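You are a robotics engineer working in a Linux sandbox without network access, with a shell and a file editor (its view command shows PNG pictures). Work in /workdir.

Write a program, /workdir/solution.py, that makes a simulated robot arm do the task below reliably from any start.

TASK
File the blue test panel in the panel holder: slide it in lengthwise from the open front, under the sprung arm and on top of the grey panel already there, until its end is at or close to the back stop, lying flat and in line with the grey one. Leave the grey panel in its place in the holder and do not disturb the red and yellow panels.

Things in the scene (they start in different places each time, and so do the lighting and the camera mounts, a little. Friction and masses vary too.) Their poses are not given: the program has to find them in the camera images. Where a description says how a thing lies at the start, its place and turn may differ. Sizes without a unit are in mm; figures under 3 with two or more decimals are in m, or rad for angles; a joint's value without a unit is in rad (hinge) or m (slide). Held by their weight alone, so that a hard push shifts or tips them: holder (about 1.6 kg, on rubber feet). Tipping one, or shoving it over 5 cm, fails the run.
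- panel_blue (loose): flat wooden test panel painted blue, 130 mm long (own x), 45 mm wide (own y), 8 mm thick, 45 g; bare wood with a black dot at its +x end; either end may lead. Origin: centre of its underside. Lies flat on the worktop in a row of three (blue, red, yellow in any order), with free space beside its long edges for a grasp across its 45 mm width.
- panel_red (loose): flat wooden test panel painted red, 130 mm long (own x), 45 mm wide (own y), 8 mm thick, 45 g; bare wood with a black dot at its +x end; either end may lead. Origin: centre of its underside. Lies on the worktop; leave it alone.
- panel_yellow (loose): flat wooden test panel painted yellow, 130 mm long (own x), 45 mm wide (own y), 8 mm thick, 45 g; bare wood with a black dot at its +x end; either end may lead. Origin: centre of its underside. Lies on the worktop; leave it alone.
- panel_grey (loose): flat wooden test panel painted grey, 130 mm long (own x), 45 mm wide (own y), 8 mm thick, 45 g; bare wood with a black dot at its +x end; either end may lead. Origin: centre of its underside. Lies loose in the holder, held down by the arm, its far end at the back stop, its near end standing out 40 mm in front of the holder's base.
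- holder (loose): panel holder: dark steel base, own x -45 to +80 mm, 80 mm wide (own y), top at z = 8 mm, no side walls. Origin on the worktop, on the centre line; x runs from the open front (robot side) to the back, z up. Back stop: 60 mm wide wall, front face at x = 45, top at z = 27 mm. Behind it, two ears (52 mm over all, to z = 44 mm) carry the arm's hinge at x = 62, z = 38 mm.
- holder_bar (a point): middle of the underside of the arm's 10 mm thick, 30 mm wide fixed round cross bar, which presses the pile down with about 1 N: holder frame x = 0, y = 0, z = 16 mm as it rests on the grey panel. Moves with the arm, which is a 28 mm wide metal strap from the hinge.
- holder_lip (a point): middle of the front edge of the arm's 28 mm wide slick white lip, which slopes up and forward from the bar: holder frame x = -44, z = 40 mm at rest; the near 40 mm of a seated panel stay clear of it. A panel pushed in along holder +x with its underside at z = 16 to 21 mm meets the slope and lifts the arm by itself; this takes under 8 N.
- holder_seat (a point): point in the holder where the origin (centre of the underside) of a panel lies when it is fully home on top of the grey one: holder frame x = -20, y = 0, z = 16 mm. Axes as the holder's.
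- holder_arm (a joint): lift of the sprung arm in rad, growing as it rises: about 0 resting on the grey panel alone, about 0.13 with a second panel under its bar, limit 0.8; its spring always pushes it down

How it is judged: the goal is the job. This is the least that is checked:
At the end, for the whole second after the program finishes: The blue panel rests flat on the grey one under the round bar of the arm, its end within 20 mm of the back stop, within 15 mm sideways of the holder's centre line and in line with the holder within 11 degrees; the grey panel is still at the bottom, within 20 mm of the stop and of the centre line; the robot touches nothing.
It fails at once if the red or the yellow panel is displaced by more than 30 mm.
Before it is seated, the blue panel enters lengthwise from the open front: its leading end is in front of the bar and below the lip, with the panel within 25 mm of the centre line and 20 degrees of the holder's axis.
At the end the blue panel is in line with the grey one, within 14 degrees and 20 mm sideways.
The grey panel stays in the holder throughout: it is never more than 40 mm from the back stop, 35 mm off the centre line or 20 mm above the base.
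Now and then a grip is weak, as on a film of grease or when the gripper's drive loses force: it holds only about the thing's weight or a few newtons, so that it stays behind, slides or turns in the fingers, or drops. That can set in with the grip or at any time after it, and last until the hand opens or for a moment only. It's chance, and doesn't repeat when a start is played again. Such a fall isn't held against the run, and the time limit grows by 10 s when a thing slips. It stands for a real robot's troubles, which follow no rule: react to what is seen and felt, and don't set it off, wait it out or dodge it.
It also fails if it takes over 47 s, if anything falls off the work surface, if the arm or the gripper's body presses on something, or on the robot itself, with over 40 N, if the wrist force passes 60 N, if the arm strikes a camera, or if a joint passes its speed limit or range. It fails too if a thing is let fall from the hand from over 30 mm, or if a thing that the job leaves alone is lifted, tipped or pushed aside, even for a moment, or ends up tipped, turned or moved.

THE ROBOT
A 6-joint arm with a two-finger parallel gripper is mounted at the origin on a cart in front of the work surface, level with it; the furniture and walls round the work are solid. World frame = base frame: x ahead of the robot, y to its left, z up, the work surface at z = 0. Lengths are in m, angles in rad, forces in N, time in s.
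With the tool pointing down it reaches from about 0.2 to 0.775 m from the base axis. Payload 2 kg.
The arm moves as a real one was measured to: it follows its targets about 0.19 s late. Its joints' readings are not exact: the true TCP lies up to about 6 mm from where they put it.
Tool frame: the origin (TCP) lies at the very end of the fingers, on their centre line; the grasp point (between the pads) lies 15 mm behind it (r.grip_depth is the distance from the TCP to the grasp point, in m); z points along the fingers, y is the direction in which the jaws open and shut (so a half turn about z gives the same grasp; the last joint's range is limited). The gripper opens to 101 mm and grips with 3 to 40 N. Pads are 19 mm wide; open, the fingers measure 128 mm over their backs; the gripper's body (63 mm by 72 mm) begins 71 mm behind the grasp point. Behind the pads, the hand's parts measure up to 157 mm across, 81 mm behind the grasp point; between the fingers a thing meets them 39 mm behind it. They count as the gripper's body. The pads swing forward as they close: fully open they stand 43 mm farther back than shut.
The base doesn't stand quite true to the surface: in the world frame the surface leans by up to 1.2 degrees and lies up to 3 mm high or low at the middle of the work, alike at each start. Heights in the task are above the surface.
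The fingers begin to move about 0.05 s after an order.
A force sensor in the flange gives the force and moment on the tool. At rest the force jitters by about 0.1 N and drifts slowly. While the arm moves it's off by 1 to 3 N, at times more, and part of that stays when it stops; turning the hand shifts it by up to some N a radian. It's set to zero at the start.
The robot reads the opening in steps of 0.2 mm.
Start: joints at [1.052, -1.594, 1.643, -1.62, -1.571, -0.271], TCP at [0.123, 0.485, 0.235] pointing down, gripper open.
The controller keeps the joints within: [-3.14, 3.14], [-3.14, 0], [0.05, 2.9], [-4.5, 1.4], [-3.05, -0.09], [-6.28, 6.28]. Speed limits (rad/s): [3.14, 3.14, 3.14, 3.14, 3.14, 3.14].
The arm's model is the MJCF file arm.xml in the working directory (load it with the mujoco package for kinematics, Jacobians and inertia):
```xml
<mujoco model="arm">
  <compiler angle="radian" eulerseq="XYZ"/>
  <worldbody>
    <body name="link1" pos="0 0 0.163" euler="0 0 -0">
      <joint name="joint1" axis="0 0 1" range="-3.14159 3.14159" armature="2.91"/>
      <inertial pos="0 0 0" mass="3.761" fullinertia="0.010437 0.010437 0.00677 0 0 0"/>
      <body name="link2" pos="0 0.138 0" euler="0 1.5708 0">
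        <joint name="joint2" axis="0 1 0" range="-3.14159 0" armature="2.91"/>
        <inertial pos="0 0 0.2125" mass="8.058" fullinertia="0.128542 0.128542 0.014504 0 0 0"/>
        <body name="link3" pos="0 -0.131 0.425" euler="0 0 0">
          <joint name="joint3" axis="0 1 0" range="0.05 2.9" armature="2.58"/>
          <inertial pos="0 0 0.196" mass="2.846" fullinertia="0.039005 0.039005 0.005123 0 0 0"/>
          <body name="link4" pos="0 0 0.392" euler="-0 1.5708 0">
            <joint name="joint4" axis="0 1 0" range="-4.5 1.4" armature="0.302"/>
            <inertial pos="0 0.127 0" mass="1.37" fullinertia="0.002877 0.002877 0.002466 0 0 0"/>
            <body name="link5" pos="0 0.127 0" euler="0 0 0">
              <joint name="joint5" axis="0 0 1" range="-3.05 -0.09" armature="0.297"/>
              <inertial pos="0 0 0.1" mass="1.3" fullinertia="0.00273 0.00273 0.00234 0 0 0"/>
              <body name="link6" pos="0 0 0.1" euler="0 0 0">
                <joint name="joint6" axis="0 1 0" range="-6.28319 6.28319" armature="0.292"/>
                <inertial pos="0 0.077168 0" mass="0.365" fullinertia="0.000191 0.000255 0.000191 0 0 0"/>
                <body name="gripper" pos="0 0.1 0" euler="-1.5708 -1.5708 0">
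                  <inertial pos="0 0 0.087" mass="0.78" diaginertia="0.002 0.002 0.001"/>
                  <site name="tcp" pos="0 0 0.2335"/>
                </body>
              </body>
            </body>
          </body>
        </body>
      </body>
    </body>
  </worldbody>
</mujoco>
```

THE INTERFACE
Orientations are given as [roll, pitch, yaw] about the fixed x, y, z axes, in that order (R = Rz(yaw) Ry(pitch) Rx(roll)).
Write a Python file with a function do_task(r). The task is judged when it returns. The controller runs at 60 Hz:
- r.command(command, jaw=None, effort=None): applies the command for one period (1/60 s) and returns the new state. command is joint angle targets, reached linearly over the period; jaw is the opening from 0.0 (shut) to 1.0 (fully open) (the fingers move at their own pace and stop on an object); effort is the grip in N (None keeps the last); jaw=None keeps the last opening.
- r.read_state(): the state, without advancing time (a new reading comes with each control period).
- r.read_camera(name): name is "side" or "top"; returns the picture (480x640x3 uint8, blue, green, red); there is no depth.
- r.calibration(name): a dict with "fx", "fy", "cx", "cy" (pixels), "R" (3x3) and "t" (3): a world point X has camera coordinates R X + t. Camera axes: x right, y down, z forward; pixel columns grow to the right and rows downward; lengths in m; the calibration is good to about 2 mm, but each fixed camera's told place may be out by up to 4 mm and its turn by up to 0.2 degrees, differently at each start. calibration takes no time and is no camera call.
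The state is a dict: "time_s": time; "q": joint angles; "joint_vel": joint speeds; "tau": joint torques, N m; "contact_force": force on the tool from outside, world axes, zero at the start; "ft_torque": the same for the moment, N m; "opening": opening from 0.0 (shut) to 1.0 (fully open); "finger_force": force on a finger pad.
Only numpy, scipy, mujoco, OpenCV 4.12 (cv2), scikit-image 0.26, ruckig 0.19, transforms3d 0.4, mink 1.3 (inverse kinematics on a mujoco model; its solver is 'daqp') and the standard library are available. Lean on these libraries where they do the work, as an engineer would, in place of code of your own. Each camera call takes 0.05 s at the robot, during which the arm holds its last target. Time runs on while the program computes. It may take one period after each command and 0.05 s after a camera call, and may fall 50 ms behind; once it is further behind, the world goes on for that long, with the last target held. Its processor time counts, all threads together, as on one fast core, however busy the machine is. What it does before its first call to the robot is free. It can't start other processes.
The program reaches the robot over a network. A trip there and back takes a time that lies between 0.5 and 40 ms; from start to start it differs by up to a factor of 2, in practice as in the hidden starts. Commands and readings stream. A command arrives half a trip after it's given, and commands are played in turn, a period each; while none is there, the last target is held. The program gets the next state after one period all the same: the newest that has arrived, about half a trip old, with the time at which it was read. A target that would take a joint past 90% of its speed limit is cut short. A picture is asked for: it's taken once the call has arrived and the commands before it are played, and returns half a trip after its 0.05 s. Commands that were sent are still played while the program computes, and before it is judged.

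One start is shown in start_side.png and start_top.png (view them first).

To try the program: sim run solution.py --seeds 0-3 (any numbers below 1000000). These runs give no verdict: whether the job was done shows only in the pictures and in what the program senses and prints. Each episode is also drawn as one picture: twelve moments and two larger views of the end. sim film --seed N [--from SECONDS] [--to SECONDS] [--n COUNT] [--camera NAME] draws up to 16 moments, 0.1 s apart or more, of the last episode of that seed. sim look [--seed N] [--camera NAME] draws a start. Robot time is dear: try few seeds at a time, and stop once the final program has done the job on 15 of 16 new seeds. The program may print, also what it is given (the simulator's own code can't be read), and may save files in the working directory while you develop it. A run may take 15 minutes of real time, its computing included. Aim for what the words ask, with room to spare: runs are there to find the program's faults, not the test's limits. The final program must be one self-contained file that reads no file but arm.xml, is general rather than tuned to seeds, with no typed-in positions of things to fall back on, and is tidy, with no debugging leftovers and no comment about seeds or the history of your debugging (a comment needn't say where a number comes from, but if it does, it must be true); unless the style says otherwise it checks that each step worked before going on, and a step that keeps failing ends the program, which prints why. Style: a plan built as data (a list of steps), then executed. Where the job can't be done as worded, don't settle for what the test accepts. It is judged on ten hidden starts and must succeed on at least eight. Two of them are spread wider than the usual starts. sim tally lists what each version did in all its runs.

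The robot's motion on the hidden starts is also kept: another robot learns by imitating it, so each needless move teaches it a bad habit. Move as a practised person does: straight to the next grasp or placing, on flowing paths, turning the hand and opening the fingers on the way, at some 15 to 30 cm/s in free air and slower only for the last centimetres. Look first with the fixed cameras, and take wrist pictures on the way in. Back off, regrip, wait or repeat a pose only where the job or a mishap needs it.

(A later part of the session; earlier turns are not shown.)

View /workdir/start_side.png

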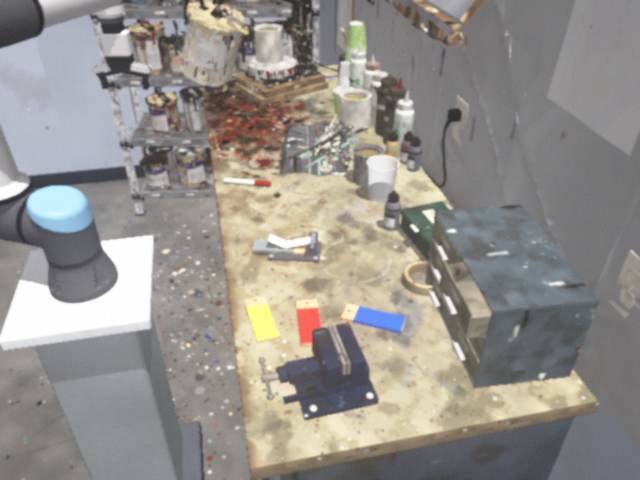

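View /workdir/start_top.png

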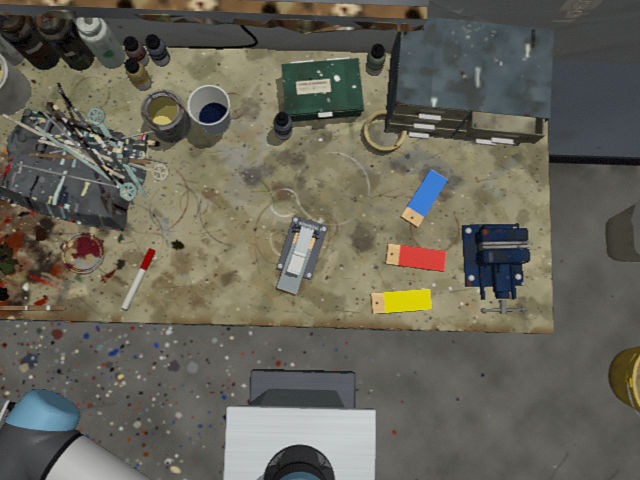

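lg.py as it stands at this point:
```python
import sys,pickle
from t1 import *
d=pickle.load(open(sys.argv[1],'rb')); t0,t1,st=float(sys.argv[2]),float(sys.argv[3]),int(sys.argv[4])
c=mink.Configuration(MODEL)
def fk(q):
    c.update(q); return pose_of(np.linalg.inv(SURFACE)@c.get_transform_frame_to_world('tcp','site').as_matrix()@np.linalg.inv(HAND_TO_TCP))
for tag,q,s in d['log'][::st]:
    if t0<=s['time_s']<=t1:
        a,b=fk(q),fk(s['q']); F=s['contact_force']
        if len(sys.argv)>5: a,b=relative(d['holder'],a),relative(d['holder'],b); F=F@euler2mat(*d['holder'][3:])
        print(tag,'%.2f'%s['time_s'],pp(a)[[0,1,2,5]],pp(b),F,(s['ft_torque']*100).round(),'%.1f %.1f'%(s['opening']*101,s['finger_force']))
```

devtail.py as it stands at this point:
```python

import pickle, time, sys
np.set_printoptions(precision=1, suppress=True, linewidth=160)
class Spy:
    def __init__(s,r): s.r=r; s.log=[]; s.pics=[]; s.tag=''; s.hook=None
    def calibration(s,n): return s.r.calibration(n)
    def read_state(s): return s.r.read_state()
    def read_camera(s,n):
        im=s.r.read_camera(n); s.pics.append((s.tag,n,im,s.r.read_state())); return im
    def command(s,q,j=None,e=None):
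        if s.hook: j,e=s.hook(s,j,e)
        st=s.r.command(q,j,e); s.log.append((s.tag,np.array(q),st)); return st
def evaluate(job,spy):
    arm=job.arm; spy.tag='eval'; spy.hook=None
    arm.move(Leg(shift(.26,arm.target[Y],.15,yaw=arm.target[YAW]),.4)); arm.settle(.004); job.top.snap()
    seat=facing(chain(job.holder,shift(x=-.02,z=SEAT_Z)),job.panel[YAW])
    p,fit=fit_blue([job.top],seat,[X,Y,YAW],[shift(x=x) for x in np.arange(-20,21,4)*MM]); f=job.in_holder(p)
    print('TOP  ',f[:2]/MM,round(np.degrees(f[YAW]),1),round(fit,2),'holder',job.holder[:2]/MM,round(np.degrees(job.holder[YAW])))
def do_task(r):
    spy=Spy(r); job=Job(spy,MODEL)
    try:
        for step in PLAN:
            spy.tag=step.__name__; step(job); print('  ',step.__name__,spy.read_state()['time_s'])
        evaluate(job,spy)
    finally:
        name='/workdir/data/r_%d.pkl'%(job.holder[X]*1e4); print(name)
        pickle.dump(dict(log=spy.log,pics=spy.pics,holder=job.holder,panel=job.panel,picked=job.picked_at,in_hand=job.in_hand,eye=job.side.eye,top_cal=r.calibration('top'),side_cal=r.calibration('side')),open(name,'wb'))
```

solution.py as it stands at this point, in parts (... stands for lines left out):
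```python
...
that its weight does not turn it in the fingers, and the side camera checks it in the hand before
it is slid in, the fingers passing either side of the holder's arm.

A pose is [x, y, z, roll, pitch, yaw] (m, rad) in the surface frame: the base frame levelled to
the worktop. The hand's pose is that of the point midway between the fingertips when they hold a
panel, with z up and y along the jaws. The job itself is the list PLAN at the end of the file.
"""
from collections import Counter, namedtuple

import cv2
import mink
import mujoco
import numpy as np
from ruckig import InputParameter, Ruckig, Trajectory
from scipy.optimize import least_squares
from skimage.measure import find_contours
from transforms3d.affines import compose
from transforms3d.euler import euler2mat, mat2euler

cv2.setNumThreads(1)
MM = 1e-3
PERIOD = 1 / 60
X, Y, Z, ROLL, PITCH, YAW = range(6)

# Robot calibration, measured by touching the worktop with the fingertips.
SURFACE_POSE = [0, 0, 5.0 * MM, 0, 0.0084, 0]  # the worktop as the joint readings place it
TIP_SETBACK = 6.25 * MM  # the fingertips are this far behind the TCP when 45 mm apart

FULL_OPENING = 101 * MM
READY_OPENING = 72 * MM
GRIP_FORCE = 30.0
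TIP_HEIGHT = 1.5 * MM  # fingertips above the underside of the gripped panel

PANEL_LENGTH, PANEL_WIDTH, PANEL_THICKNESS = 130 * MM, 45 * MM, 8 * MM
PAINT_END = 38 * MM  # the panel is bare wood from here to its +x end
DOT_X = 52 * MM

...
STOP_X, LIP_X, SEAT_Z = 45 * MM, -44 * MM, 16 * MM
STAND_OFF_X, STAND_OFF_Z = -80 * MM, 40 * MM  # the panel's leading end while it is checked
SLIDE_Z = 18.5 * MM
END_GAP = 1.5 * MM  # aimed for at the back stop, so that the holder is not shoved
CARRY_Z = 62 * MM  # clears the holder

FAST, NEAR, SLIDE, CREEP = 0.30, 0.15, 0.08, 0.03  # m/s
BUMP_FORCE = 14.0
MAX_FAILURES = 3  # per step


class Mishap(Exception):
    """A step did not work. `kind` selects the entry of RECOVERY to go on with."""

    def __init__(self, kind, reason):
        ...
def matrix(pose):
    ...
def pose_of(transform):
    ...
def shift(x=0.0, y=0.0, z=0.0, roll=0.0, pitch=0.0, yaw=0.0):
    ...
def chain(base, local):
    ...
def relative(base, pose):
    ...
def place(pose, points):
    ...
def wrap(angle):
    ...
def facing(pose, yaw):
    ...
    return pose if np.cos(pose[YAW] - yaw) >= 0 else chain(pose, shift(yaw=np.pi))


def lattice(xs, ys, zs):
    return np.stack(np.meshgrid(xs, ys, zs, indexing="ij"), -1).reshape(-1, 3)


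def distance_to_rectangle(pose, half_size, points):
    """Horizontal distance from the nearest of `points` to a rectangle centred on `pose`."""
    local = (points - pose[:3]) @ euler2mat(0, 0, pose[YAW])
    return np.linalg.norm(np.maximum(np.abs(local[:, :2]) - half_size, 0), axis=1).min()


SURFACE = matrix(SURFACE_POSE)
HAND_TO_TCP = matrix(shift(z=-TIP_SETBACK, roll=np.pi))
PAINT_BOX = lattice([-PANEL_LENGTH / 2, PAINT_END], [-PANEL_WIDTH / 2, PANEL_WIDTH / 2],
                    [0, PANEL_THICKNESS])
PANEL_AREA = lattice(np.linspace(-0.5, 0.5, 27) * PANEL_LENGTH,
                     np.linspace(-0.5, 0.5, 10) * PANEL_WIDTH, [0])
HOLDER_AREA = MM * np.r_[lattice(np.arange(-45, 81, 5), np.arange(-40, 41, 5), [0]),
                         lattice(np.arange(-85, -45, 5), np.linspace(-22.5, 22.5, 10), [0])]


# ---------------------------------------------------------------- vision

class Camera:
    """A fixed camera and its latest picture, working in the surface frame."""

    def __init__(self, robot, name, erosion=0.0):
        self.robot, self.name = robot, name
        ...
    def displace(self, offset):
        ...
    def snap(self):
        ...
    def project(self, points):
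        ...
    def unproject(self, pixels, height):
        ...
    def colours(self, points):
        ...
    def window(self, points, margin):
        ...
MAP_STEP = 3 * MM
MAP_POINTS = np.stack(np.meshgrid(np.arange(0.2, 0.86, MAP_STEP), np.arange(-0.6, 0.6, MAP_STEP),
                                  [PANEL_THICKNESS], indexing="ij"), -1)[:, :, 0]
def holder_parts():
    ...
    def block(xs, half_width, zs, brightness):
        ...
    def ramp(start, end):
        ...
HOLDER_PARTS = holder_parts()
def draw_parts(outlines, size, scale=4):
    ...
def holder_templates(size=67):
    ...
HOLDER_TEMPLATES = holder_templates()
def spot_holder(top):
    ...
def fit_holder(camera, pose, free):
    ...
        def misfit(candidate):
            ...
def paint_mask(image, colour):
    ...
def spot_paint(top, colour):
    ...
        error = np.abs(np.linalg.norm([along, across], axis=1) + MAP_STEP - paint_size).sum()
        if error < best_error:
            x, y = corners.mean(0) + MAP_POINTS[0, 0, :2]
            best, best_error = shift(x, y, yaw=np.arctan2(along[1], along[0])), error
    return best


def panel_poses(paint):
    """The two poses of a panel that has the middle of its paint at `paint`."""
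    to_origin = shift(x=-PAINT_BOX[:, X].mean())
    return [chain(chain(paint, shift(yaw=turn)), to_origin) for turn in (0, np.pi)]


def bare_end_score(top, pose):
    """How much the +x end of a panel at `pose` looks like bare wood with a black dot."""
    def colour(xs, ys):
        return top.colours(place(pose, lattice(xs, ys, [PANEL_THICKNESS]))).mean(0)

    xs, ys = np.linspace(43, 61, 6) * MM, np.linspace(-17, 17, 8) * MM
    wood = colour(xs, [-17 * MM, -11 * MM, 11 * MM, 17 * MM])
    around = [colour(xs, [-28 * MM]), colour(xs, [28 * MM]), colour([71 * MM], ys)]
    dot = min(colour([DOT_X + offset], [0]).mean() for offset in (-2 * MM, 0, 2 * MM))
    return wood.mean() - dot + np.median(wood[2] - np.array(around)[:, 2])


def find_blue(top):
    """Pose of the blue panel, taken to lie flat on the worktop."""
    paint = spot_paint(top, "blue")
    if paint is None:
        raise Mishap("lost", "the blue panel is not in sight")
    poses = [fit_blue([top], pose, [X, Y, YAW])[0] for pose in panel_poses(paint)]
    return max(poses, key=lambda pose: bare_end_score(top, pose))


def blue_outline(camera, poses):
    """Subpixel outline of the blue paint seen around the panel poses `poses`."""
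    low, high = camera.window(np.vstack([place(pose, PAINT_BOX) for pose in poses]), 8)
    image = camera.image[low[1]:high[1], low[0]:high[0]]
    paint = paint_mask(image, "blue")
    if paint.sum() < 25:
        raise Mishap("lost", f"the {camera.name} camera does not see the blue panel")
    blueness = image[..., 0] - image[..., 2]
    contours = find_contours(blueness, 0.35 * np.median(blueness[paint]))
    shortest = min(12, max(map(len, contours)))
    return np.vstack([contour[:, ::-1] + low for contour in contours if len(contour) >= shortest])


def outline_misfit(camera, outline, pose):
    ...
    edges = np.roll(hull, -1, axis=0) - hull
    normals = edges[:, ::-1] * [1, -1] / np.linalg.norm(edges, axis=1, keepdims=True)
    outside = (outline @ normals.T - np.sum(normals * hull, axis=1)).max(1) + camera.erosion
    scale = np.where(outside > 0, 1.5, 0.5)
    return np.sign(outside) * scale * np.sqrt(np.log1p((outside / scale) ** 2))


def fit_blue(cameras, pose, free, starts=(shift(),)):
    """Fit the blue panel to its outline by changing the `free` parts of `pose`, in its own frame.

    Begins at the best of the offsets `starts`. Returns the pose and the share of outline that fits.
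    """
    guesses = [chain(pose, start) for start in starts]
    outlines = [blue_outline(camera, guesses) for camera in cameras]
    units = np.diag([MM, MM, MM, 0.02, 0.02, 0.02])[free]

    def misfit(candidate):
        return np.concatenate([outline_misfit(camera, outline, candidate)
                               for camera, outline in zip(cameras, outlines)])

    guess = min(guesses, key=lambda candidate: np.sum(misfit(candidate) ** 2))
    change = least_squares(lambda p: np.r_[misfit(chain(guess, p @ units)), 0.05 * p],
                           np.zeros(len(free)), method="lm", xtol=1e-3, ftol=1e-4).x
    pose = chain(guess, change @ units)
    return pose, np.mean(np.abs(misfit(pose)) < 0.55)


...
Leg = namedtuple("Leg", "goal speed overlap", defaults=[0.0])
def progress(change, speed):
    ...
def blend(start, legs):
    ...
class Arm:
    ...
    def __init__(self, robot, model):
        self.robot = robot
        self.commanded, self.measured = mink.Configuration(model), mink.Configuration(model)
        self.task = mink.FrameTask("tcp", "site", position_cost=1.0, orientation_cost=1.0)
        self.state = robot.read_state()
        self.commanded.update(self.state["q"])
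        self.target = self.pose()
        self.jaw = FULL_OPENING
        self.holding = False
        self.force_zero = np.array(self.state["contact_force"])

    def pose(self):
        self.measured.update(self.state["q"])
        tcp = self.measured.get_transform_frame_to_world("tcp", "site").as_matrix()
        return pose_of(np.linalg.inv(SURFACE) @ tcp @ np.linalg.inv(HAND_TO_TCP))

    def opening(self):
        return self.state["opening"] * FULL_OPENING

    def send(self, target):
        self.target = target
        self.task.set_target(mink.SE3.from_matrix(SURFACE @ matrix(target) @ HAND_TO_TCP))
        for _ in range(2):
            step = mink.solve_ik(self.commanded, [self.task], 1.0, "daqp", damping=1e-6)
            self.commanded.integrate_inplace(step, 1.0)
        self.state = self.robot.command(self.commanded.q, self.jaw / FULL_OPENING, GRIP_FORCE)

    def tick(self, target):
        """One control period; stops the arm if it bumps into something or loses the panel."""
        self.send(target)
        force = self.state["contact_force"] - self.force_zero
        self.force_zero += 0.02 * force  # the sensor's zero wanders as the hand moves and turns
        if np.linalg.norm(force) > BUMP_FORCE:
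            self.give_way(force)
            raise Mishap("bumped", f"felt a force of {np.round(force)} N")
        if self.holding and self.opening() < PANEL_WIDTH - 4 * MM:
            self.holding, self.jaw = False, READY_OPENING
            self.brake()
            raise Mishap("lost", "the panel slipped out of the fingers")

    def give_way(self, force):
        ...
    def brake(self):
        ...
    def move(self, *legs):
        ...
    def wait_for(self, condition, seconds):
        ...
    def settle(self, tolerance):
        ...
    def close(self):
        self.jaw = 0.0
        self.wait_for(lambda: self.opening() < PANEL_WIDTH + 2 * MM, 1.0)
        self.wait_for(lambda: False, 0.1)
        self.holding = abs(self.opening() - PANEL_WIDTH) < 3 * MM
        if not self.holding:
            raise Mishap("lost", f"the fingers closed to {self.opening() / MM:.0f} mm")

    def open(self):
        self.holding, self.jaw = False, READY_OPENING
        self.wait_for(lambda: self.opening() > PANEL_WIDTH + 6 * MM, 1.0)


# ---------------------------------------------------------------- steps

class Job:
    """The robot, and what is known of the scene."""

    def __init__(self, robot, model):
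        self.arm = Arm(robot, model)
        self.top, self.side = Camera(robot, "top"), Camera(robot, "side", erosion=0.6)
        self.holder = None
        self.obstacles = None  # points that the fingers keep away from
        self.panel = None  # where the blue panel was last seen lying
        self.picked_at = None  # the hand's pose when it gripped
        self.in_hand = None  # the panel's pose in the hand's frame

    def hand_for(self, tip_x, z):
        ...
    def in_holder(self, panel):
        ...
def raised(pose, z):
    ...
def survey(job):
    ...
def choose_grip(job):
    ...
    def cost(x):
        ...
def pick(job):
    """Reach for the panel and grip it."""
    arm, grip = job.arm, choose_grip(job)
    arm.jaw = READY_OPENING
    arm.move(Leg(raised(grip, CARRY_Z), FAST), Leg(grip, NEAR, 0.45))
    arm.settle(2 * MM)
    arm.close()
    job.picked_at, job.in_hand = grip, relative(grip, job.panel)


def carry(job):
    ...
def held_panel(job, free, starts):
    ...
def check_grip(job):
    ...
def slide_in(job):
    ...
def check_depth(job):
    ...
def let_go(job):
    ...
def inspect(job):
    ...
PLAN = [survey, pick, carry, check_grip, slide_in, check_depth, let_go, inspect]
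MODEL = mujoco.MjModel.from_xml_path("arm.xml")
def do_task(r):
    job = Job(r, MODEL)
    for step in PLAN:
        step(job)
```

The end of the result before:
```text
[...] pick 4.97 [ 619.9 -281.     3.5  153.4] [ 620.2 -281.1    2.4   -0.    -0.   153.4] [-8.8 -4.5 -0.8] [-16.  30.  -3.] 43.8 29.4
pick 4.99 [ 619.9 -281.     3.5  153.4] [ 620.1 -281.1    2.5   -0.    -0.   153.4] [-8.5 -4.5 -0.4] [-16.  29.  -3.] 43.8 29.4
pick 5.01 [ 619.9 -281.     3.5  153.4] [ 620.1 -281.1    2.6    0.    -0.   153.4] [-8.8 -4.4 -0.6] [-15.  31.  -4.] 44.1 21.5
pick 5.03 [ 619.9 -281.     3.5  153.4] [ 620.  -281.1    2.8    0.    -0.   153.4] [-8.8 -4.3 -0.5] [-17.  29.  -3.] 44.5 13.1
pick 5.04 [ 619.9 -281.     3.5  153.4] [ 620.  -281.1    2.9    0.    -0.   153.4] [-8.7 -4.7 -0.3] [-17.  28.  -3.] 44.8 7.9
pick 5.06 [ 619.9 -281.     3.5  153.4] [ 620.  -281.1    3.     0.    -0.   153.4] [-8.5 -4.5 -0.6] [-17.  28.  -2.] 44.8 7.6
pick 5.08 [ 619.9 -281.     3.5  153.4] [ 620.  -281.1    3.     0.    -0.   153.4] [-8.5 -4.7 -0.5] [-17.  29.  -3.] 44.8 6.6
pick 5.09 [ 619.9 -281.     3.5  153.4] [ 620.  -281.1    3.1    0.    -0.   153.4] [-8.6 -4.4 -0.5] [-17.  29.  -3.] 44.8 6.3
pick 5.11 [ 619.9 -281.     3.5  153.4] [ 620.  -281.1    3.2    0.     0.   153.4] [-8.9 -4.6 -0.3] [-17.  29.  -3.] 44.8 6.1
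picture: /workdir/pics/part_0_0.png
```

```bash
cd /workdir; python - <<'E'
s=open('solution.py').read()
s=s.replace("GRIP_FORCE = 30.0","CLOSING_FORCE, GRIP_FORCE = 12.0, 30.0")
s=s.replace("        self.state = self.robot.command(self.commanded.q, self.jaw / FULL_OPENING, GRIP_FORCE)",
"        effort = GRIP_FORCE if self.holding else CLOSING_FORCE\n        self.state = self.robot.command(self.commanded.q, self.jaw / FULL_OPENING, effort)")
s=s.replace('''        force = self.state["contact_force"] - self.force_zero
''','''        self.forces.append(self.state["contact_force"])
        force = np.median(self.forces, axis=0) - self.force_zero
''').replace('''        self.holding = False
        self.force_zero''','''        self.holding = False
        self.forces = deque(maxlen=3)
        self.force_zero''').replace("Counter, namedtuple","Counter, deque, namedtuple")
open('solution.py','w').write(s)
E
cat solution.py devtail.py > dev.py; sim run dev.py --seeds 0
```

```text
seed 0: stopped at 5.49 s: the program stopped with an error, or used up its computing time (5.49 s, 0.19 s of it while the program computed)
  peaks (forces smoothed over 0.04 s; joint_speed as a share of its limit): {'wrist_N': 5.65, 'joint_speed': 0.4}
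  printed:
    Traceback (most recent call last):
      File "/workdir/dev.py", line 639, in do_task
        spy.tag=step.__name__; step(job); print('  ',step.__name__,spy.read_state()['time_s'])
                               ~~~~^^^^^
      File "/workdir/dev.py", line 548, in carry
        arm.move(Leg(raised(arm.target, CARRY_Z), FAST), Leg(raised(stand_off, CARRY_Z), FAST, 0.5),
        ~~~~~~~~^^^^^^^^^^^^^^^^^^^^^^^^^^^^^^^^^^^^^^^^^^^^^^^^^^^^^^^^^^^^^^^^^^^^^^^^^^^^^^^^^^^^
      File "/workdir/dev.py", line 451, in move
        self.tick(pose)
        ~~~~~~~~~^^^^^^
      File "/workdir/dev.py", line 436, in tick
        raise Mishap("lost", "the panel slipped out of the fingers")
    program.Mishap: the panel slipped out of the fingers
       survey 0.3167
       pick 4.8667
    /workdir/data/r_5818.pkl
seed 0 drawn, picture: /workdir/pics/film_13_0.png
1 run
```

```bash
cd /workdir; python lg.py data/r_5818.pkl 4.6 5.5 1
```

View /workdir/pics/film_13_0.png

```text
pick 4.60 [ 620.5 -281.3    1.5  153.4] [ 620.4 -281.2    2.1   -0.    -0.   153.4] [-8.4 -4.3  0.1] [-18.  27.  -3.] 67.1 0.0
pick 4.62 [ 620.5 -281.3    1.5  153.4] [ 620.4 -281.2    2.    -0.    -0.   153.4] [-8.9 -4.6 -0. ] [-18.  28.  -3.] 64.9 0.0
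pick 4.63 [ 620.5 -281.3    1.5  153.4] [ 620.4 -281.2    1.9   -0.    -0.   153.4] [-8.7 -4.2  0.1] [-17.  29.  -3.] 62.7 0.0
pick 4.65 [ 620.5 -281.3    1.5  153.4] [ 620.4 -281.2    1.8   -0.    -0.   153.4] [-8.7 -4.3 -0. ] [-18.  28.  -3.] 60.6 0.0
pick 4.67 [ 620.5 -281.3    1.5  153.4] [ 620.4 -281.2    1.8   -0.    -0.   153.4] [-8.9 -4.6 -0.2] [-18.  29.  -3.] 58.4 0.0
pick 4.68 [ 620.5 -281.3    1.5  153.4] [ 620.4 -281.2    1.7   -0.    -0.   153.4] [-9.1 -4.6  0.3] [-17.  29.  -3.] 56.3 0.0
pick 4.70 [ 620.5 -281.3    1.5  153.4] [ 620.4 -281.2    1.7   -0.    -0.   153.4] [-9.2 -5.   0.3] [-31.  33.  -3.] 54.4 0.0
pick 4.72 [ 620.5 -281.3    1.5  153.4] [ 620.5 -281.3    1.7    0.    -0.   153.4] [-8.7 -4.   0.5] [-16.  29.  -3.] 52.2 0.2
pick 4.73 [ 620.5 -281.3    1.5  153.4] [ 620.4 -281.3    1.6    0.    -0.   153.4] [-8.7 -4.5  0.3] [-17.  28.  -3.] 50.1 0.0
pick 4.75 [ 620.5 -281.3    1.5  153.4] [ 620.5 -281.3    1.6    0.    -0.   153.4] [-8.6 -4.4  0.5] [-14.  26.  -3.] 47.9 0.0
pick 4.77 [ 620.5 -281.3    1.5  153.4] [ 620.4 -281.3    1.6    0.    -0.   153.4] [-8.8 -4.4  0.2] [-18.  28.  -3.] 45.7 0.1
pick 4.78 [ 620.5 -281.3    1.5  153.4] [ 620.5 -281.3    1.6    0.    -0.   153.4] [-11.   -3.3   5.8] [17. 90. -4.] 44.8 9.6
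pick 4.80 [ 620.5 -281.3    1.5  153.4] [ 620.6 -281.3    1.7    0.     0.   153.4] [-8.3 -4.3  0.7] [-20.  18.  -3.] 44.5 12.4
pick 4.82 [ 620.5 -281.3    1.5  153.4] [ 620.6 -281.4    1.8    0.     0.   153.4] [-9.3 -4.   2.2] [-10.  42.  -3.] 44.5 12.6
pick 4.83 [ 620.5 -281.3    1.5  153.4] [ 620.6 -281.3    1.7    0.     0.   153.4] [-9.3 -4.1  2.6] [-13.  41.  -3.] 44.5 12.6
pick 4.85 [ 620.5 -281.3    1.5  153.4] [ 620.6 -281.3    1.7    0.     0.   153.4] [-9.3 -4.2  2.4] [-9. 43. -3.] 44.5 12.6
pick 4.87 [ 620.5 -281.3    1.5  153.4] [ 620.6 -281.3    1.7    0.     0.   153.4] [-9.4 -4.   2.7] [-11.  44.  -3.] 44.5 12.6
carry 4.88 [ 620.5 -281.3    1.5  153.4] [ 620.6 -281.3    1.8    0.     0.   153.4] [-9.4 -3.9  2.5] [-10.  45.  -3.] 44.5 12.6
carry 4.90 [ 620.5 -281.3    1.5  153.4] [ 620.6 -281.4    1.8    0.     0.   153.4] [-9.  -4.4  4. ] [-17.  36.  -3.] 43.8 28.7
carry 4.92 [ 620.5 -281.3    1.6  153.4] [ 620.7 -281.4    2.     0.     0.1  153.4] [-9.3 -3.7  5.3] [-4. 51. -4.] 43.8 29.4
carry 4.93 [ 620.5 -281.3    1.7  153.4] [ 620.7 -281.4    2.     0.     0.   153.4] [-9.4 -3.8  4. ] [-5. 50. -3.] 43.8 29.3
carry 4.95 [ 620.5 -281.3    1.9  153.4] [ 620.7 -281.4    2.     0.     0.1  153.4] [-9.4 -3.8  4.5] [-6. 49. -3.] 43.8 29.3
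carry 4.97 [ 620.5 -281.3    2.2  153.4] [ 620.7 -281.4    2.     0.     0.1  153.4] [-8.9 -4.2  3.3] [-17.  32.  -4.] 43.8 29.2
carry 4.98 [ 620.5 -281.3    2.6  153.4] [ 620.7 -281.4    1.9    0.     0.   153.4] [-8.7 -4.4  0.3] [-19.  27.  -3.] 44.1 21.3
carry 5.00 [ 620.5 -281.3    3.1  153.4] [ 620.6 -281.4    1.9    0.     0.   153.4] [-8.9 -4.3 -0.3] [-17.  28.  -4.] 44.5 12.5
carry 5.02 [ 620.5 -281.3    3.7  153.4] [ 620.6 -281.3    1.8    0.     0.   153.4] [-9.  -4.3 -0.4] [-15.  31.  -3.] 44.8 6.3
carry 5.03 [ 620.5 -281.3    4.6  153.4] [ 620.5 -281.2    1.7   -0.     0.   153.4] [-8.9 -4.3 -0.4] [-17.  30.  -3.] 45.0 3.9
carry 5.05 [ 620.5 -281.3    5.6  153.4] [ 620.5 -281.2    1.7   -0.    -0.   153.4] [-8.9 -4.4 -0.2] [-17.  28.  -3.] 45.0 2.7
carry 5.07 [ 620.5 -281.3    6.8  153.4] [ 620.4 -281.2    1.8   -0.    -0.   153.4] [-8.8 -4.5 -0.3] [-17.  29.  -3.] 45.0 1.6
carry 5.08 [ 620.5 -281.3    8.3  153.4] [ 620.4 -281.2    1.9   -0.    -0.   153.4] [-8.7 -4.3 -0.2] [-17.  29.  -3.] 45.0 1.6
carry 5.10 [ 620.5 -281.3    9.9  153.4] [ 620.4 -281.2    2.1   -0.    -0.   153.4] [-9.  -4.4 -0.5] [-17.  30.  -2.] 45.0 1.5
carry 5.12 [ 620.5 -281.3   11.7  153.4] [ 620.4 -281.2    2.3   -0.    -0.   153.4] [-9.1 -4.4 -0.4] [-18.  29.  -3.] 45.0 1.4
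carry 5.13 [ 620.5 -281.3   13.7  153.4] [ 620.4 -281.2    2.7   -0.    -0.   153.4] [-9.1 -4.6 -0.8] [-18.  28.  -2.] 45.0 1.3
carry 5.15 [ 620.5 -281.3   15.8  153.4] [ 620.4 -281.2    3.2   -0.    -0.   153.4] [-9.4 -4.6 -0.8] [-18.  29.  -3.] 45.0 1.3
carry 5.17 [ 620.5 -281.3   18.   153.4] [ 620.3 -281.2    3.7   -0.    -0.   153.4] [-9.2 -5.3 -0.6] [-19.  30.  -2.] 45.0 1.2
carry 5.18 [ 620.5 -281.3   20.3  153.4] [ 620.4 -281.2    4.4   -0.    -0.   153.4] [-9.1 -5.  -0.8] [-19.  30.  -3.] 45.0 1.2
carry 5.20 [ 620.5 -281.2   22.8  153.4] [ 620.3 -281.2    5.2   -0.    -0.   153.4] [-8.8 -4.8 -1.2] [-17.  29.  -3.] 45.0 1.1
carry 5.22 [ 620.4 -281.2   25.2  153.4] [ 620.3 -281.2    6.1   -0.    -0.   153.4] [-8.3 -4.8 -0.5] [-17.  29.  -3.] 45.0 0.9
carry 5.23 [ 620.4 -281.1   27.8  153.4] [ 620.3 -281.2    7.2   -0.    -0.   153.4] [-8.3 -4.6 -1. ] [-17.  27.  -2.] 45.0 1.1
carry 5.25 [ 620.3 -280.9   30.3  153.4] [ 620.3 -281.1    8.5   -0.    -0.   153.4] [-8.9 -5.6 -0.8] [-21.  31.  -3.] 44.8 0.1
carry 5.27 [ 620.2 -280.7   32.9  153.4] [ 620.3 -281.2    9.8   -0.    -0.   153.4] [-8.2 -5.  -0.6] [-18.  28.  -3.] 43.3 0.0
carry 5.28 [ 620.  -280.3   35.5  153.4] [ 620.4 -281.2   11.4   -0.    -0.   153.4] [-8.2 -4.6 -1.3] [-17.  28.  -3.] 40.5 0.0
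carry 5.30 [ 620.  -280.3   35.5  153.4] [ 620.3 -281.1   13.    -0.    -0.   153.4] [-7.9 -4.2 -1.5] [-15.  26.  -3.] 37.4 0.0
carry 5.32 [ 620.  -280.3   35.5  153.4] [ 620.4 -281.1   14.7   -0.    -0.   153.4] [-8.4 -4.4 -1.8] [-16.  26.  -3.] 34.0 0.0
carry 5.33 [ 620.  -280.3   35.5  153.4] [ 620.3 -281.1   16.6   -0.    -0.   153.4] [-8.8 -4.3 -1. ] [-17.  28.  -3.] 30.9 0.0
carry 5.35 [ 620.  -280.3   35.5  153.4] [ 620.4 -281.1   18.5   -0.    -0.   153.4] [-8.5 -4.3  0.3] [-17.  29.  -3.] 27.5 0.0
carry 5.37 [ 620.  -280.3   35.5  153.4] [ 620.4 -281.1   20.5   -0.    -0.   153.4] [-8.7 -4.3  0.3] [-16.  30.  -3.] 28.5 0.0
carry 5.38 [ 620.  -280.3   35.5  153.4] [ 620.4 -281.    22.4   -0.    -0.   153.4] [-8.5 -3.9  0.5] [-15.  29.  -2.] 30.7 0.0
carry 5.40 [ 620.  -280.3   35.5  153.4] [ 620.4 -281.    24.2    0.    -0.   153.4] [-9.  -4.1 -0.5] [-17.  28.  -2.] 32.6 0.0
carry 5.42 [ 620.  -280.3   35.5  153.4] [ 620.4 -280.9   25.8    0.     0.   153.4] [-9.  -4.2 -0.1] [-17.  29.  -3.] 34.7 0.0
carry 5.43 [ 620.  -280.3   35.5  153.4] [ 620.4 -280.9   27.2    0.     0.   153.4] [-8.6 -4.7  0.3] [-17.  28.  -3.] 36.9 0.0
carry 5.45 [ 620.  -280.3   35.5  153.4] [ 620.5 -280.8   28.5    0.     0.   153.4] [-8.8 -4.3  0.8] [-15.  28.  -3.] 39.0 0.0
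carry 5.47 [ 620.  -280.3   35.5  153.4] [ 620.4 -280.8   29.6    0.     0.   153.4] [-9.  -4.   0.6] [-15.  29.  -3.] 41.2 0.0
carry 5.48 [ 620.  -280.3   35.5  153.4] [ 620.4 -280.7   30.5    0.     0.   153.4] [-8.6 -4.5  0.1] [-15.  28.  -3.] 43.1 0.0
```

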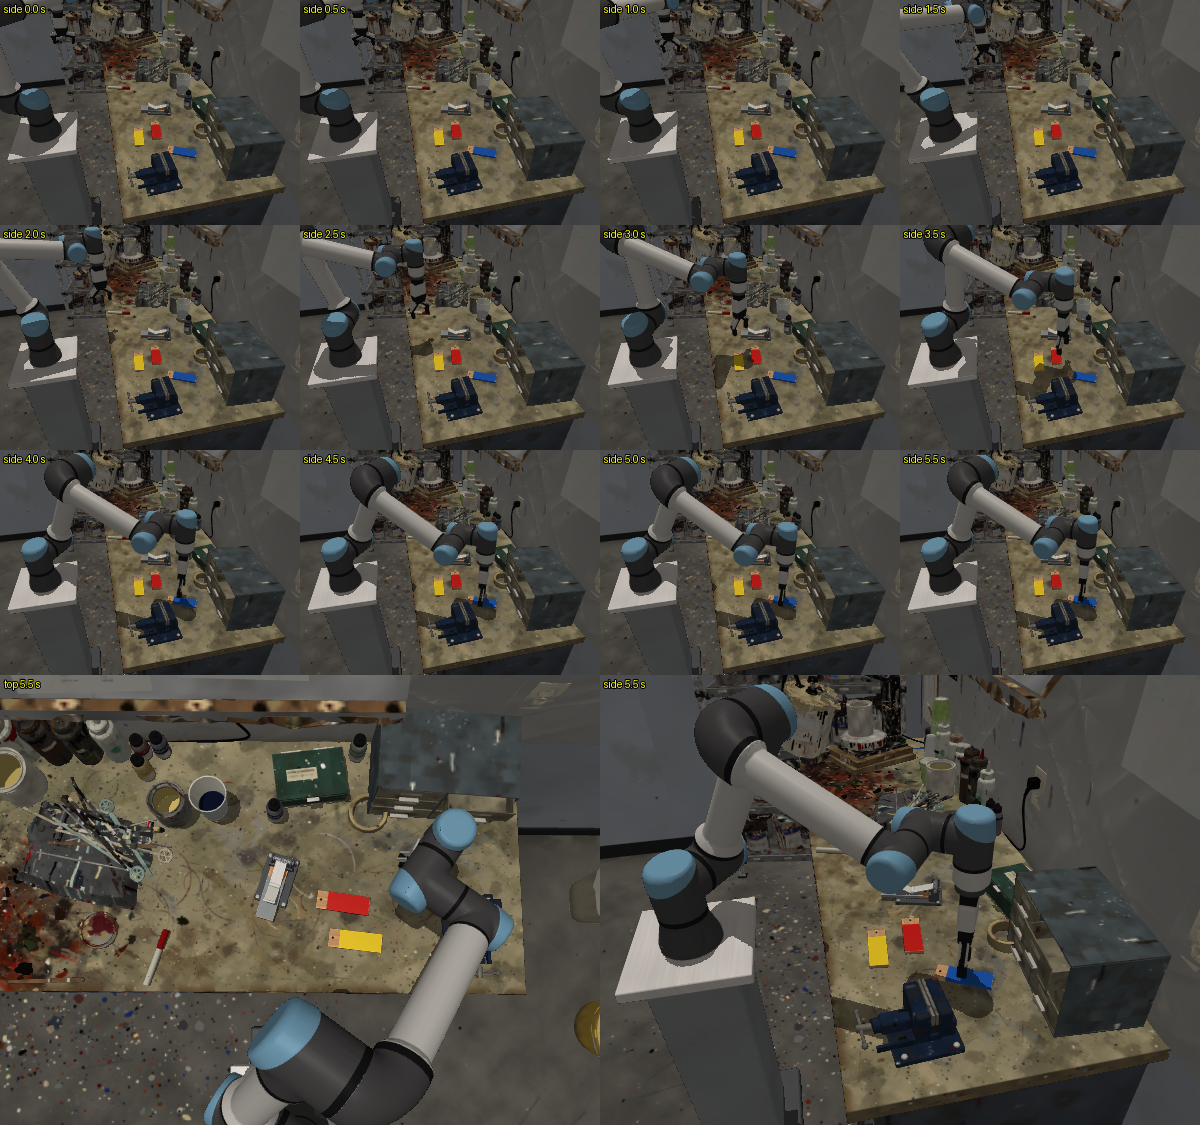

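```bash
cd /workdir; python - <<'E'
s=open('solution.py').read()
a=s.index('# ---------------------------------------------------------------- steps')
s=s[:a]+'''# ---------------------------------------------------------------- what is known of the job

class Job:
    """The robot, and what is known of the scene."""

    def __init__(self, robot, model):
        self.arm = Arm(robot, model)
        self.top, self.side = Camera(robot, "top"), Camera(robot, "side", erosion=0.6)
        self.holder = None
        self.relief = None  # points on top of the holder's base and of the other panels
        self.panel = None  # where the blue panel last lay
        self.picked_at = None  # the hand's pose when it gripped
        self.in_hand = None  # the panel's pose in the hand's frame
        self.heading = None  # the panel's yaw in the holder: 0 if its bare end leads, else pi

    def hand_for(self, nose_x, z):
        """Hand pose that holds the panel level on the holder's axis, its nose at `nose_x`."""
        panel = chain(self.holder, shift(x=nose_x - PANEL_LENGTH / 2, z=z, yaw=self.heading))
        return pose_of(matrix(panel) @ np.linalg.inv(matrix(self.in_hand)))

    def nose(self, panel):
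        """Pose of a panel's leading end in the holder's frame."""
        return chain(facing(relative(self.holder, panel), 0), shift(x=PANEL_LENGTH / 2))

    def in_mouth(self, panel):
        """Whether a panel at this pose reaches under the holder's lip."""
        nose = self.nose(panel)
        return (LIP_X - 10 * MM < nose[X] < STOP_X + 10 * MM and abs(nose[Y]) < 30 * MM
                and nose[Z] < 30 * MM and abs(nose[YAW]) < 0.5)

    def held(self):
        """Where the panel is if it has not moved in the fingers."""
        return chain(self.arm.pose(), self.in_hand)


def resting(panel, relief):
    """`panel` lowered on to whatever is under it, its centre as low as it can go."""
    flat = shift(panel[X], panel[Y], yaw=panel[YAW])
    points = (relief - flat[:3]) @ euler2mat(*flat[3:])
    under = np.all(np.abs(points[:, :2]) < [PANEL_LENGTH / 2, PANEL_WIDTH / 2], axis=1)
    supports = np.r_[points[under], PANEL_TOP * [1, 1, 0]]
    z, slope_x, slope_y = linprog([1, 0, 0], -np.c_[np.ones(len(supports)), supports[:, :2]],
                                  -supports[:, Z], bounds=(None, None)).x
    return flat + shift(z=z, roll=np.arctan(slope_y), pitch=-np.arctan(slope_x))


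def choose_grip(job):
    """Hand pose across the panel, as near its middle as leaves the fingers room."""
    def grip_at(x):
        grip = chain(job.panel, shift(x=x, z=TIP_HEIGHT))
        return grip + shift(z=max(0, TIP_HEIGHT - place(grip, FINGERTIPS)[:, Z].min()))

    def cost(x):
        grip = grip_at(x)
        points = (job.relief - grip[:3]) @ euler2mat(*grip[3:])
        beyond = np.abs(points[points[:, Z] > -0.5 * MM, :2]) - FINGER_SWEEP
        room = np.linalg.norm(np.maximum(beyond, 0), axis=1).min(initial=np.inf)
        return abs(x) + 10 * max(8 * MM - room, 0)

    return facing(grip_at(min(np.arange(-45, 46, 5) * MM, key=cost)), job.arm.target[YAW])


def choose_heading(job):
    """Lead with the end that needs less turning, unless the fingers are well towards it."""
    grip_x = relative(job.panel, job.picked_at)[X]
    if abs(grip_x) > 15 * MM and not job.in_mouth(job.panel):
        return 0.0 if grip_x < 0 else np.pi
    return 0.0 if np.cos(job.panel[YAW] - job.holder[YAW]) >= 0 else np.pi


def raised(pose, z):
    return shift(pose[X], pose[Y], max(z, pose[Z]), yaw=pose[YAW])


def slides(reach):
    return [shift(x=x) for x in np.arange(-reach, reach + MM, 4 * MM)]


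# ---------------------------------------------------------------- steps

def survey(job):
    """Find the holder and the panels, and make the side camera agree with the top one."""
    job.top.snap()
    job.side.snap()
    job.holder, explained = fit_holder(job.top, spot_holder(job.top), [X, Y, YAW])
    if explained < 0.6:
        raise Mishap("unseen", "the holder is not in sight")
    from_side, _ = fit_holder(job.side, job.holder, [X, Y])
    job.side.displace((job.holder - from_side)[:3])
    panels = {colour: spot_panel(job.top, colour) for colour in ("blue", "red", "yellow")}
    blue = panels.pop("blue")
    if blue is None:
        raise Mishap("unseen", "the blue panel is not in sight")
    job.panel, _ = fit_blue(job.top, blue, [X, Y, YAW])
    job.relief = np.vstack([place(job.holder, HOLDER_TOP)] +
                           [place(pose, PANEL_TOP) for pose in panels.values() if pose is not None])


def pick(job):
    """Reach for the panel, opening and turning the hand on the way, and grip it."""
    arm, grip = job.arm, choose_grip(job)
    arm.jaw = READY_OPENING
    offset = relative(grip, arm.target)
    if abs(offset[Y]) < 8 * MM and abs(offset[X]) < PANEL_LENGTH / 2 and abs(offset[YAW]) < 0.15:
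        arm.move(Leg(grip, NEAR))
    else:
        arm.move(Leg(raised(grip, CARRY_Z), FAST), Leg(grip, NEAR, 0.45))
    arm.settle(3 * MM)
    arm.close()
    job.picked_at, job.in_hand = grip, relative(grip, job.panel)
    job.heading = choose_heading(job)


def carry(job):
    """Lift the panel and bring it in line with the holder, just in front of the lip."""
    arm, stand_off = job.arm, job.hand_for(STAND_OFF_X, STAND_OFF_Z)
    if job.in_mouth(job.panel):
        arm.move(Leg(job.hand_for(job.nose(job.panel)[X], SEAT_Z + MM), SLIDE))
        return
    arm.move(Leg(raised(arm.target, CARRY_Z), FAST), Leg(raised(stand_off, CARRY_Z), FAST, 0.5),
             Leg(stand_off, NEAR, 0.5))


def check_grip(job):
    """See how the panel sits in the fingers, and correct the aim by it."""
    job.arm.settle(3 * MM)
    job.side.snap()
    job.arm.refresh()
    expected = job.held()
    starts = [start + shift(pitch=pitch) for start in slides(12 * MM) for pitch in (-0.2, 0, 0.2)]
    seen, fit = fit_blue(job.side, expected, [X, Y, PITCH], starts)
    error = relative(expected, seen)
    print("grip", (job.nose(seen - shift(pitch=seen[PITCH])) - job.nose(expected))[:3] / MM, np.degrees(error[PITCH]), fit)
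    if fit < 0.4 or abs(error[PITCH]) > np.radians(4):
        raise Mishap("askew", "the panel has turned in the fingers")
    job.in_hand = chain(job.in_hand, shift(error[X], SIDE_GAIN * np.clip(error[Y], -6 * MM, 6 * MM)))


def slide_in(job):
    """Slide the panel under the lip and the bar, up to the back stop."""
    arm = job.arm
    nose_x = job.nose(job.held())[X]
    waypoints = [(LIP_X - 15 * MM, SLIDE_Z, NEAR), (STOP_X - 10 * MM, SLIDE_Z, SLIDE)]
    legs = [Leg(job.hand_for(x, z), speed, 0.3) for x, z, speed in waypoints if x > nose_x]
    arm.move(*legs, Leg(job.hand_for(STOP_X - END_GAP, SEAT_Z + 0.5 * MM), CREEP, 0.25))
    arm.settle(1 * MM)


def check_depth(job):
    """See that the panel went in with the hand."""
    job.side.snap()
    job.panel, fit = fit_blue(job.side, job.held(), [X, Y], slides(68 * MM))
    gap = STOP_X - job.nose(job.panel)[X]
    print("depth", job.nose(job.panel)[:3] / MM, fit)
    if gap > 6 * MM:
        raise Mishap("short", f"the panel is {gap / MM:.0f} mm short of the stop")


def let_go(job):
    """Open the fingers and lift them clear."""
    job.arm.open()
    job.arm.move(Leg(raised(job.arm.target, 100 * MM), FAST))


def inspect(job):
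    """See that the panel lies in its seat."""
    job.side.snap()
    seat = chain(job.holder, shift(x=STOP_X - PANEL_LENGTH / 2, z=SEAT_Z, yaw=job.heading))
    panel, fit = fit_blue(job.side, seat, [X, Y, YAW], slides(40 * MM))
    nose = job.nose(panel)
    gap, aside, turn = STOP_X - nose[X], relative(seat, panel)[Y], np.degrees(nose[YAW])
    report = f"{gap / MM:.1f} mm from the stop, {abs(aside) / MM:.1f} mm aside, {turn:.1f} degrees"
    print('fit', fit)
    if fit < 0.3 or gap > 10 * MM or abs(aside) > 10 * MM or abs(turn) > 7:
        raise Mishap("lost", f"the panel is not in its seat: {report}")
    print(f"Filed: {report}")


def loosen(job):
    """Open the fingers where they are, leaving the panel on the grey one."""
    job.arm.open()
    job.panel = resting(job.panel, job.relief)


def put_back(job):
    """If the panel is in the hand, lay it down where it was picked up, or on the grey one."""
    arm = job.arm
    if arm.holding and not job.in_mouth(job.held()):
        arm.move(Leg(raised(arm.target, CARRY_Z), FAST),
                 Leg(raised(job.picked_at, CARRY_Z), FAST, 0.4),
                 Leg(job.picked_at + shift(z=3 * MM), SLIDE, 0.3))
        arm.settle(2 * MM)


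def find_again(job):
    """Draw the hand out of the top camera's way and find the panel, wherever it has come to lie."""
    arm = job.arm
    last_yaw = (job.panel if job.in_hand is None else job.held())[YAW]
    arm.open()
    arm.move(Leg(raised(arm.target, 90 * MM), FAST),
             Leg(shift(CLEAR_VIEW_X, arm.target[Y], 120 * MM, yaw=arm.target[YAW]), FAST, 0.3))
    job.top.snap()
    paint = spot_paint(job.top, "blue")
    if paint is None:
        raise Mishap("unseen", "the blue panel is not in sight")
    panel = panel_at(facing(paint, last_yaw))
    for _ in range(2):
        panel, _ = fit_blue(job.top, resting(panel, job.relief), [X, Y, YAW], slides(12 * MM))
    job.panel = resting(panel, job.relief)
    print("found", job.panel[:3] / MM, np.degrees(job.panel[3:]), job.nose(job.panel)[:3] / MM)


# ---------------------------------------------------------------- the plan

FILE_PANEL = [pick, carry, check_grip, slide_in, check_depth, let_go, inspect]
PLAN = [survey, *FILE_PANEL]

# What replaces the rest of the plan after each kind of mishap.
RECOVERY = {
    "unseen": None,
    "left behind": FILE_PANEL,
    "short": [loosen, *FILE_PANEL],
    "lost": [find_again, *FILE_PANEL],
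    "askew": [put_back, find_again, *FILE_PANEL],
    "bumped": [put_back, find_again, *FILE_PANEL],
}

MODEL = mujoco.MjModel.from_xml_path("arm.xml")


def execute(job, plan):
    steps, failures = list(plan), Counter()
    while steps:
        step = steps[0]
        try:
            step(job)
            steps = steps[1:]
        except Mishap as mishap:
            failures[step] += 1
            print(f"{step.__name__}: {mishap}")
            if failures[step] >= MAX_FAILURES:
                print(f"Giving up: {step.__name__} failed {MAX_FAILURES} times")
                return
            steps = RECOVERY[mishap.kind] or steps


def do_task(r):
    execute(Job(r, MODEL), PLAN)
'''
a=s.index('def distance_to_rectangle'); b=s.index('SURFACE = matrix')
s=s[:a]+s[b:]
a=s.index('PANEL_AREA ='); b=s.index('# ---------------------------------------------------------------- vision')
s=s[:a]+'''PANEL_TOP = lattice(np.linspace(-0.5, 0.5, 53) * PANEL_LENGTH,
                    np.linspace(-0.5, 0.5, 19) * PANEL_WIDTH, [PANEL_THICKNESS])
HOLDER_TOP = np.r_[MM * lattice(np.arange(-45, 81, 5), np.arange(-40, 41, 5), [8]),
                   PANEL_TOP + [STOP_X - PANEL_LENGTH / 2, 0, SEAT_Z - PANEL_THICKNESS]]
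FINGERTIPS = MM * lattice([-10, 10], [-36, 36], [0])
FINGER_SWEEP = MM * np.array([10, 45])  # half size of what the closing fingers pass over


'''+s[b:]
a=s.index('def panel_poses'); b=s.index('def bare_end_score')
s=s[:a]+'''def panel_at(paint):
    """Pose of the panel that has the middle of its paint at `paint`."""
    return chain(paint, shift(x=-PAINT_BOX[:, X].mean()))


'''+s[b:]
a=s.index('def find_blue'); b=s.index('def blue_outline')
s=s[:a]+'''def spot_panel(top, colour):
    """Rough pose of a panel that lies on the worktop; None if it is not seen."""
    paint = spot_paint(top, colour)
    if paint is None:
        return None
    poses = [panel_at(paint + shift(yaw=turn)) for turn in (0, np.pi)]
    return max(poses, key=lambda pose: bare_end_score(top, pose))


'''+s[b:]
s=s.replace("def fit_blue(cameras,","def fit_blue(camera,").replace("outlines = [blue_outline(camera, guesses) for camera in cameras]","outline = blue_outline(camera, guesses)").replace('''        return np.concatenate([outline_misfit(camera, outline, candidate)
                               for camera, outline in zip(cameras, outlines)])''','''        return outline_misfit(camera, outline, candidate)''')
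s=s.replace("import least_squares","import least_squares, linprog").replace("MAX_FAILURES = 3","SIDE_GAIN = 0.0\nCLEAR_VIEW_X = 0.26\nMAX_FAILURES = 4")
s=s.replace('''            self.holding, self.jaw = False, READY_OPENING
            self.brake()
            raise Mishap("lost", "the panel slipped out of the fingers")''','''            travel = np.linalg.norm((self.pose() - self.gripped_at)[:3])
            self.holding, self.jaw = False, READY_OPENING
            self.brake()
            raise Mishap("left behind" if travel < 20 * MM else "lost",
                         "the panel slipped out of the fingers")''')
s=s.replace('''        if not self.holding:
            raise Mishap("lost", f"the fingers closed''','''        self.gripped_at = self.target
        if not self.holding:
            raise Mishap("lost", f"the fingers closed''').replace('''        self.forces = deque''','''        self.gripped_at = None
        self.forces = deque''').replace("job.picked_at, job.in_hand = grip, relative","job.in_hand = relative").replace("job.picked_at","job.arm.gripped_at").replace("        self.picked_at = None  # the hand's pose when it gripped\n","")
s=s.replace('''    def opening(self):''','''    def refresh(self):
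        self.state = self.robot.read_state()

    def opening(self):''')
s=s.replace('raise Mishap("lost", f"the {camera.name} camera does not see','raise Mishap("askew", f"the {camera.name} camera does not see')
open('solution.py','w').write(s)
s=open('devtail.py').read()
s=s.replace("fit_blue([job.top]","fit_blue(job.top").replace("f=job.in_holder(p)","f=job.nose(p)").replace("picked=job.picked_at,","")
s=s.replace('''        for step in PLAN:
            spy.tag=step.__name__; step(job); print('  ',step.__name__,spy.read_state()['time_s'])
''','''        T=[]
        def wrapstep(f):
            def g(job):
                spy.tag=f.__name__; T.append('%s@%.1f'%(spy.tag,spy.read_state()['time_s'])); f(job)
            g.__name__=f.__name__; return g
        W={}
        for L in [PLAN]+[v for k,v in RECOVERY.items() if v]:
            L[:]=[W.setdefault(f.__name__,wrapstep(f)) for f in L]
        if 'fault' in globals(): spy.hook=fault(job)
        execute(job,PLAN); print(*T,spy.read_state()['time_s'])
''')
open('devtail.py','w').write(s)
E
cat solution.py devtail.py > dev.py; sim run dev.py --seeds 0-1
```

```text
seed 0: ran (15.38 s, 0.24 s of it while the program computed)
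  peaks (forces smoothed over 0.04 s; joint_speed as a share of its limit): {'wrist_N': 6.78, 'joint_speed': 0.4}
  printed:
    carry: the panel slipped out of the fingers
    grip [0.2 7.1 0. ] -0.5395796103606288 0.8015873015873016
    depth [41.5  4.4 16.8] 0.5087719298245614
    fit 0.5652173913043478
    Filed: 3.1 mm from the stop, 5.0 mm aside, -0.5 degrees
    survey@0.0 pick@0.4 carry@4.9 pick@5.5 carry@6.6 check_grip@8.9 slide_in@9.1 check_depth@11.3 let_go@11.4 inspect@12.4 12.4417
    TOP   [43.6  3.7] -0.2 0.55 holder [581.8  59.8] -17
    /workdir/data/r_5818.pkl
seed 1: ran (29.09 s, 0.25 s of it while the program computed)
  peaks (forces smoothed over 0.04 s; joint_speed as a share of its limit): {'wrist_N': 14.66, 'joint_speed': 0.44}
  printed:
    grip [-9.6  9.9  0.5] 0.03467465190938945 0.7692307692307693
    depth [42.5 10.  17. ] 0.6454545454545455
    fit 0.6033057851239669
    inspect: the panel is not in its seat: 1.5 mm from the stop, 11.0 mm aside, 0.4 degrees
    found [471.6 186.7  16. ] [   0.     0.  -164.2] [40.6  9.5 16. ]
    grip [ 3.5 11.8 -0.7] -1.7447741331462578 0.5
    depth [44. 10. 17.] 0.49122807017543857
    fit 0.6495726495726496
    inspect: the panel is not in its seat: 1.0 mm from the stop, 10.4 mm aside, -2.6 degrees
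    found [472.  186.6  16. ] [   0.     0.  -167.8] [40.9  5.2 16. ]
    grip [ 4.2 10.5 -0. ] -1.9400533687387658 0.4576271186440678
    depth [44.8  9.5 16.9] 0.4745762711864407
    fit 0.6495726495726496
    inspect: the panel is not in its seat: 0.9 mm from the stop, 10.0 mm aside, -3.9 degrees
    found [472.3 186.5  16. ] [   0.     0.  -168.9] [41.1  3.8 16. ]
    grip [ 4.  10.7 -0. ] -2.170767238171309 0.4915254237288136
    depth [45.   9.5 16.9] 0.45689655172413796
    fit 0.6666666666666666
    inspect: the panel is not in its seat: 0.7 mm from the stop, 10.1 mm aside, -3.4 degrees
    Giving up: inspect failed 4 times
    survey@0.0 pick@0.4 carry@4.5 check_grip@6.6 slide_in@6.8 check_depth@9.0 let_go@9.1 inspect@10.1 find_again@10.2 pick@11.6 carry@13.6 check_grip@14.1 slide_in@14.2 check_depth@14.4 let_go@14.4 inspect@15.4 find_again@15.5 pick@16.9 carry@18.9 check_grip@19.4 slide_in@19.5 check_depth@19.8 let_go@19.8 inspect@20.9 find_again@20.9 pick@22.3 carry@24.4 check_grip@24.9 slide_in@24.9 check_depth@25.2 let_go@25.3 inspect@26.3 26.35
    TOP   [41.3  4.2] -3.8 0.56 holder [497.5 184.5] 15
    /workdir/data/r_4974.pkl
seed 0 drawn, picture: /workdir/pics/film_15_0.png
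seed 1 drawn, picture: /workdir/pics/film_15_1.png
2 run
```

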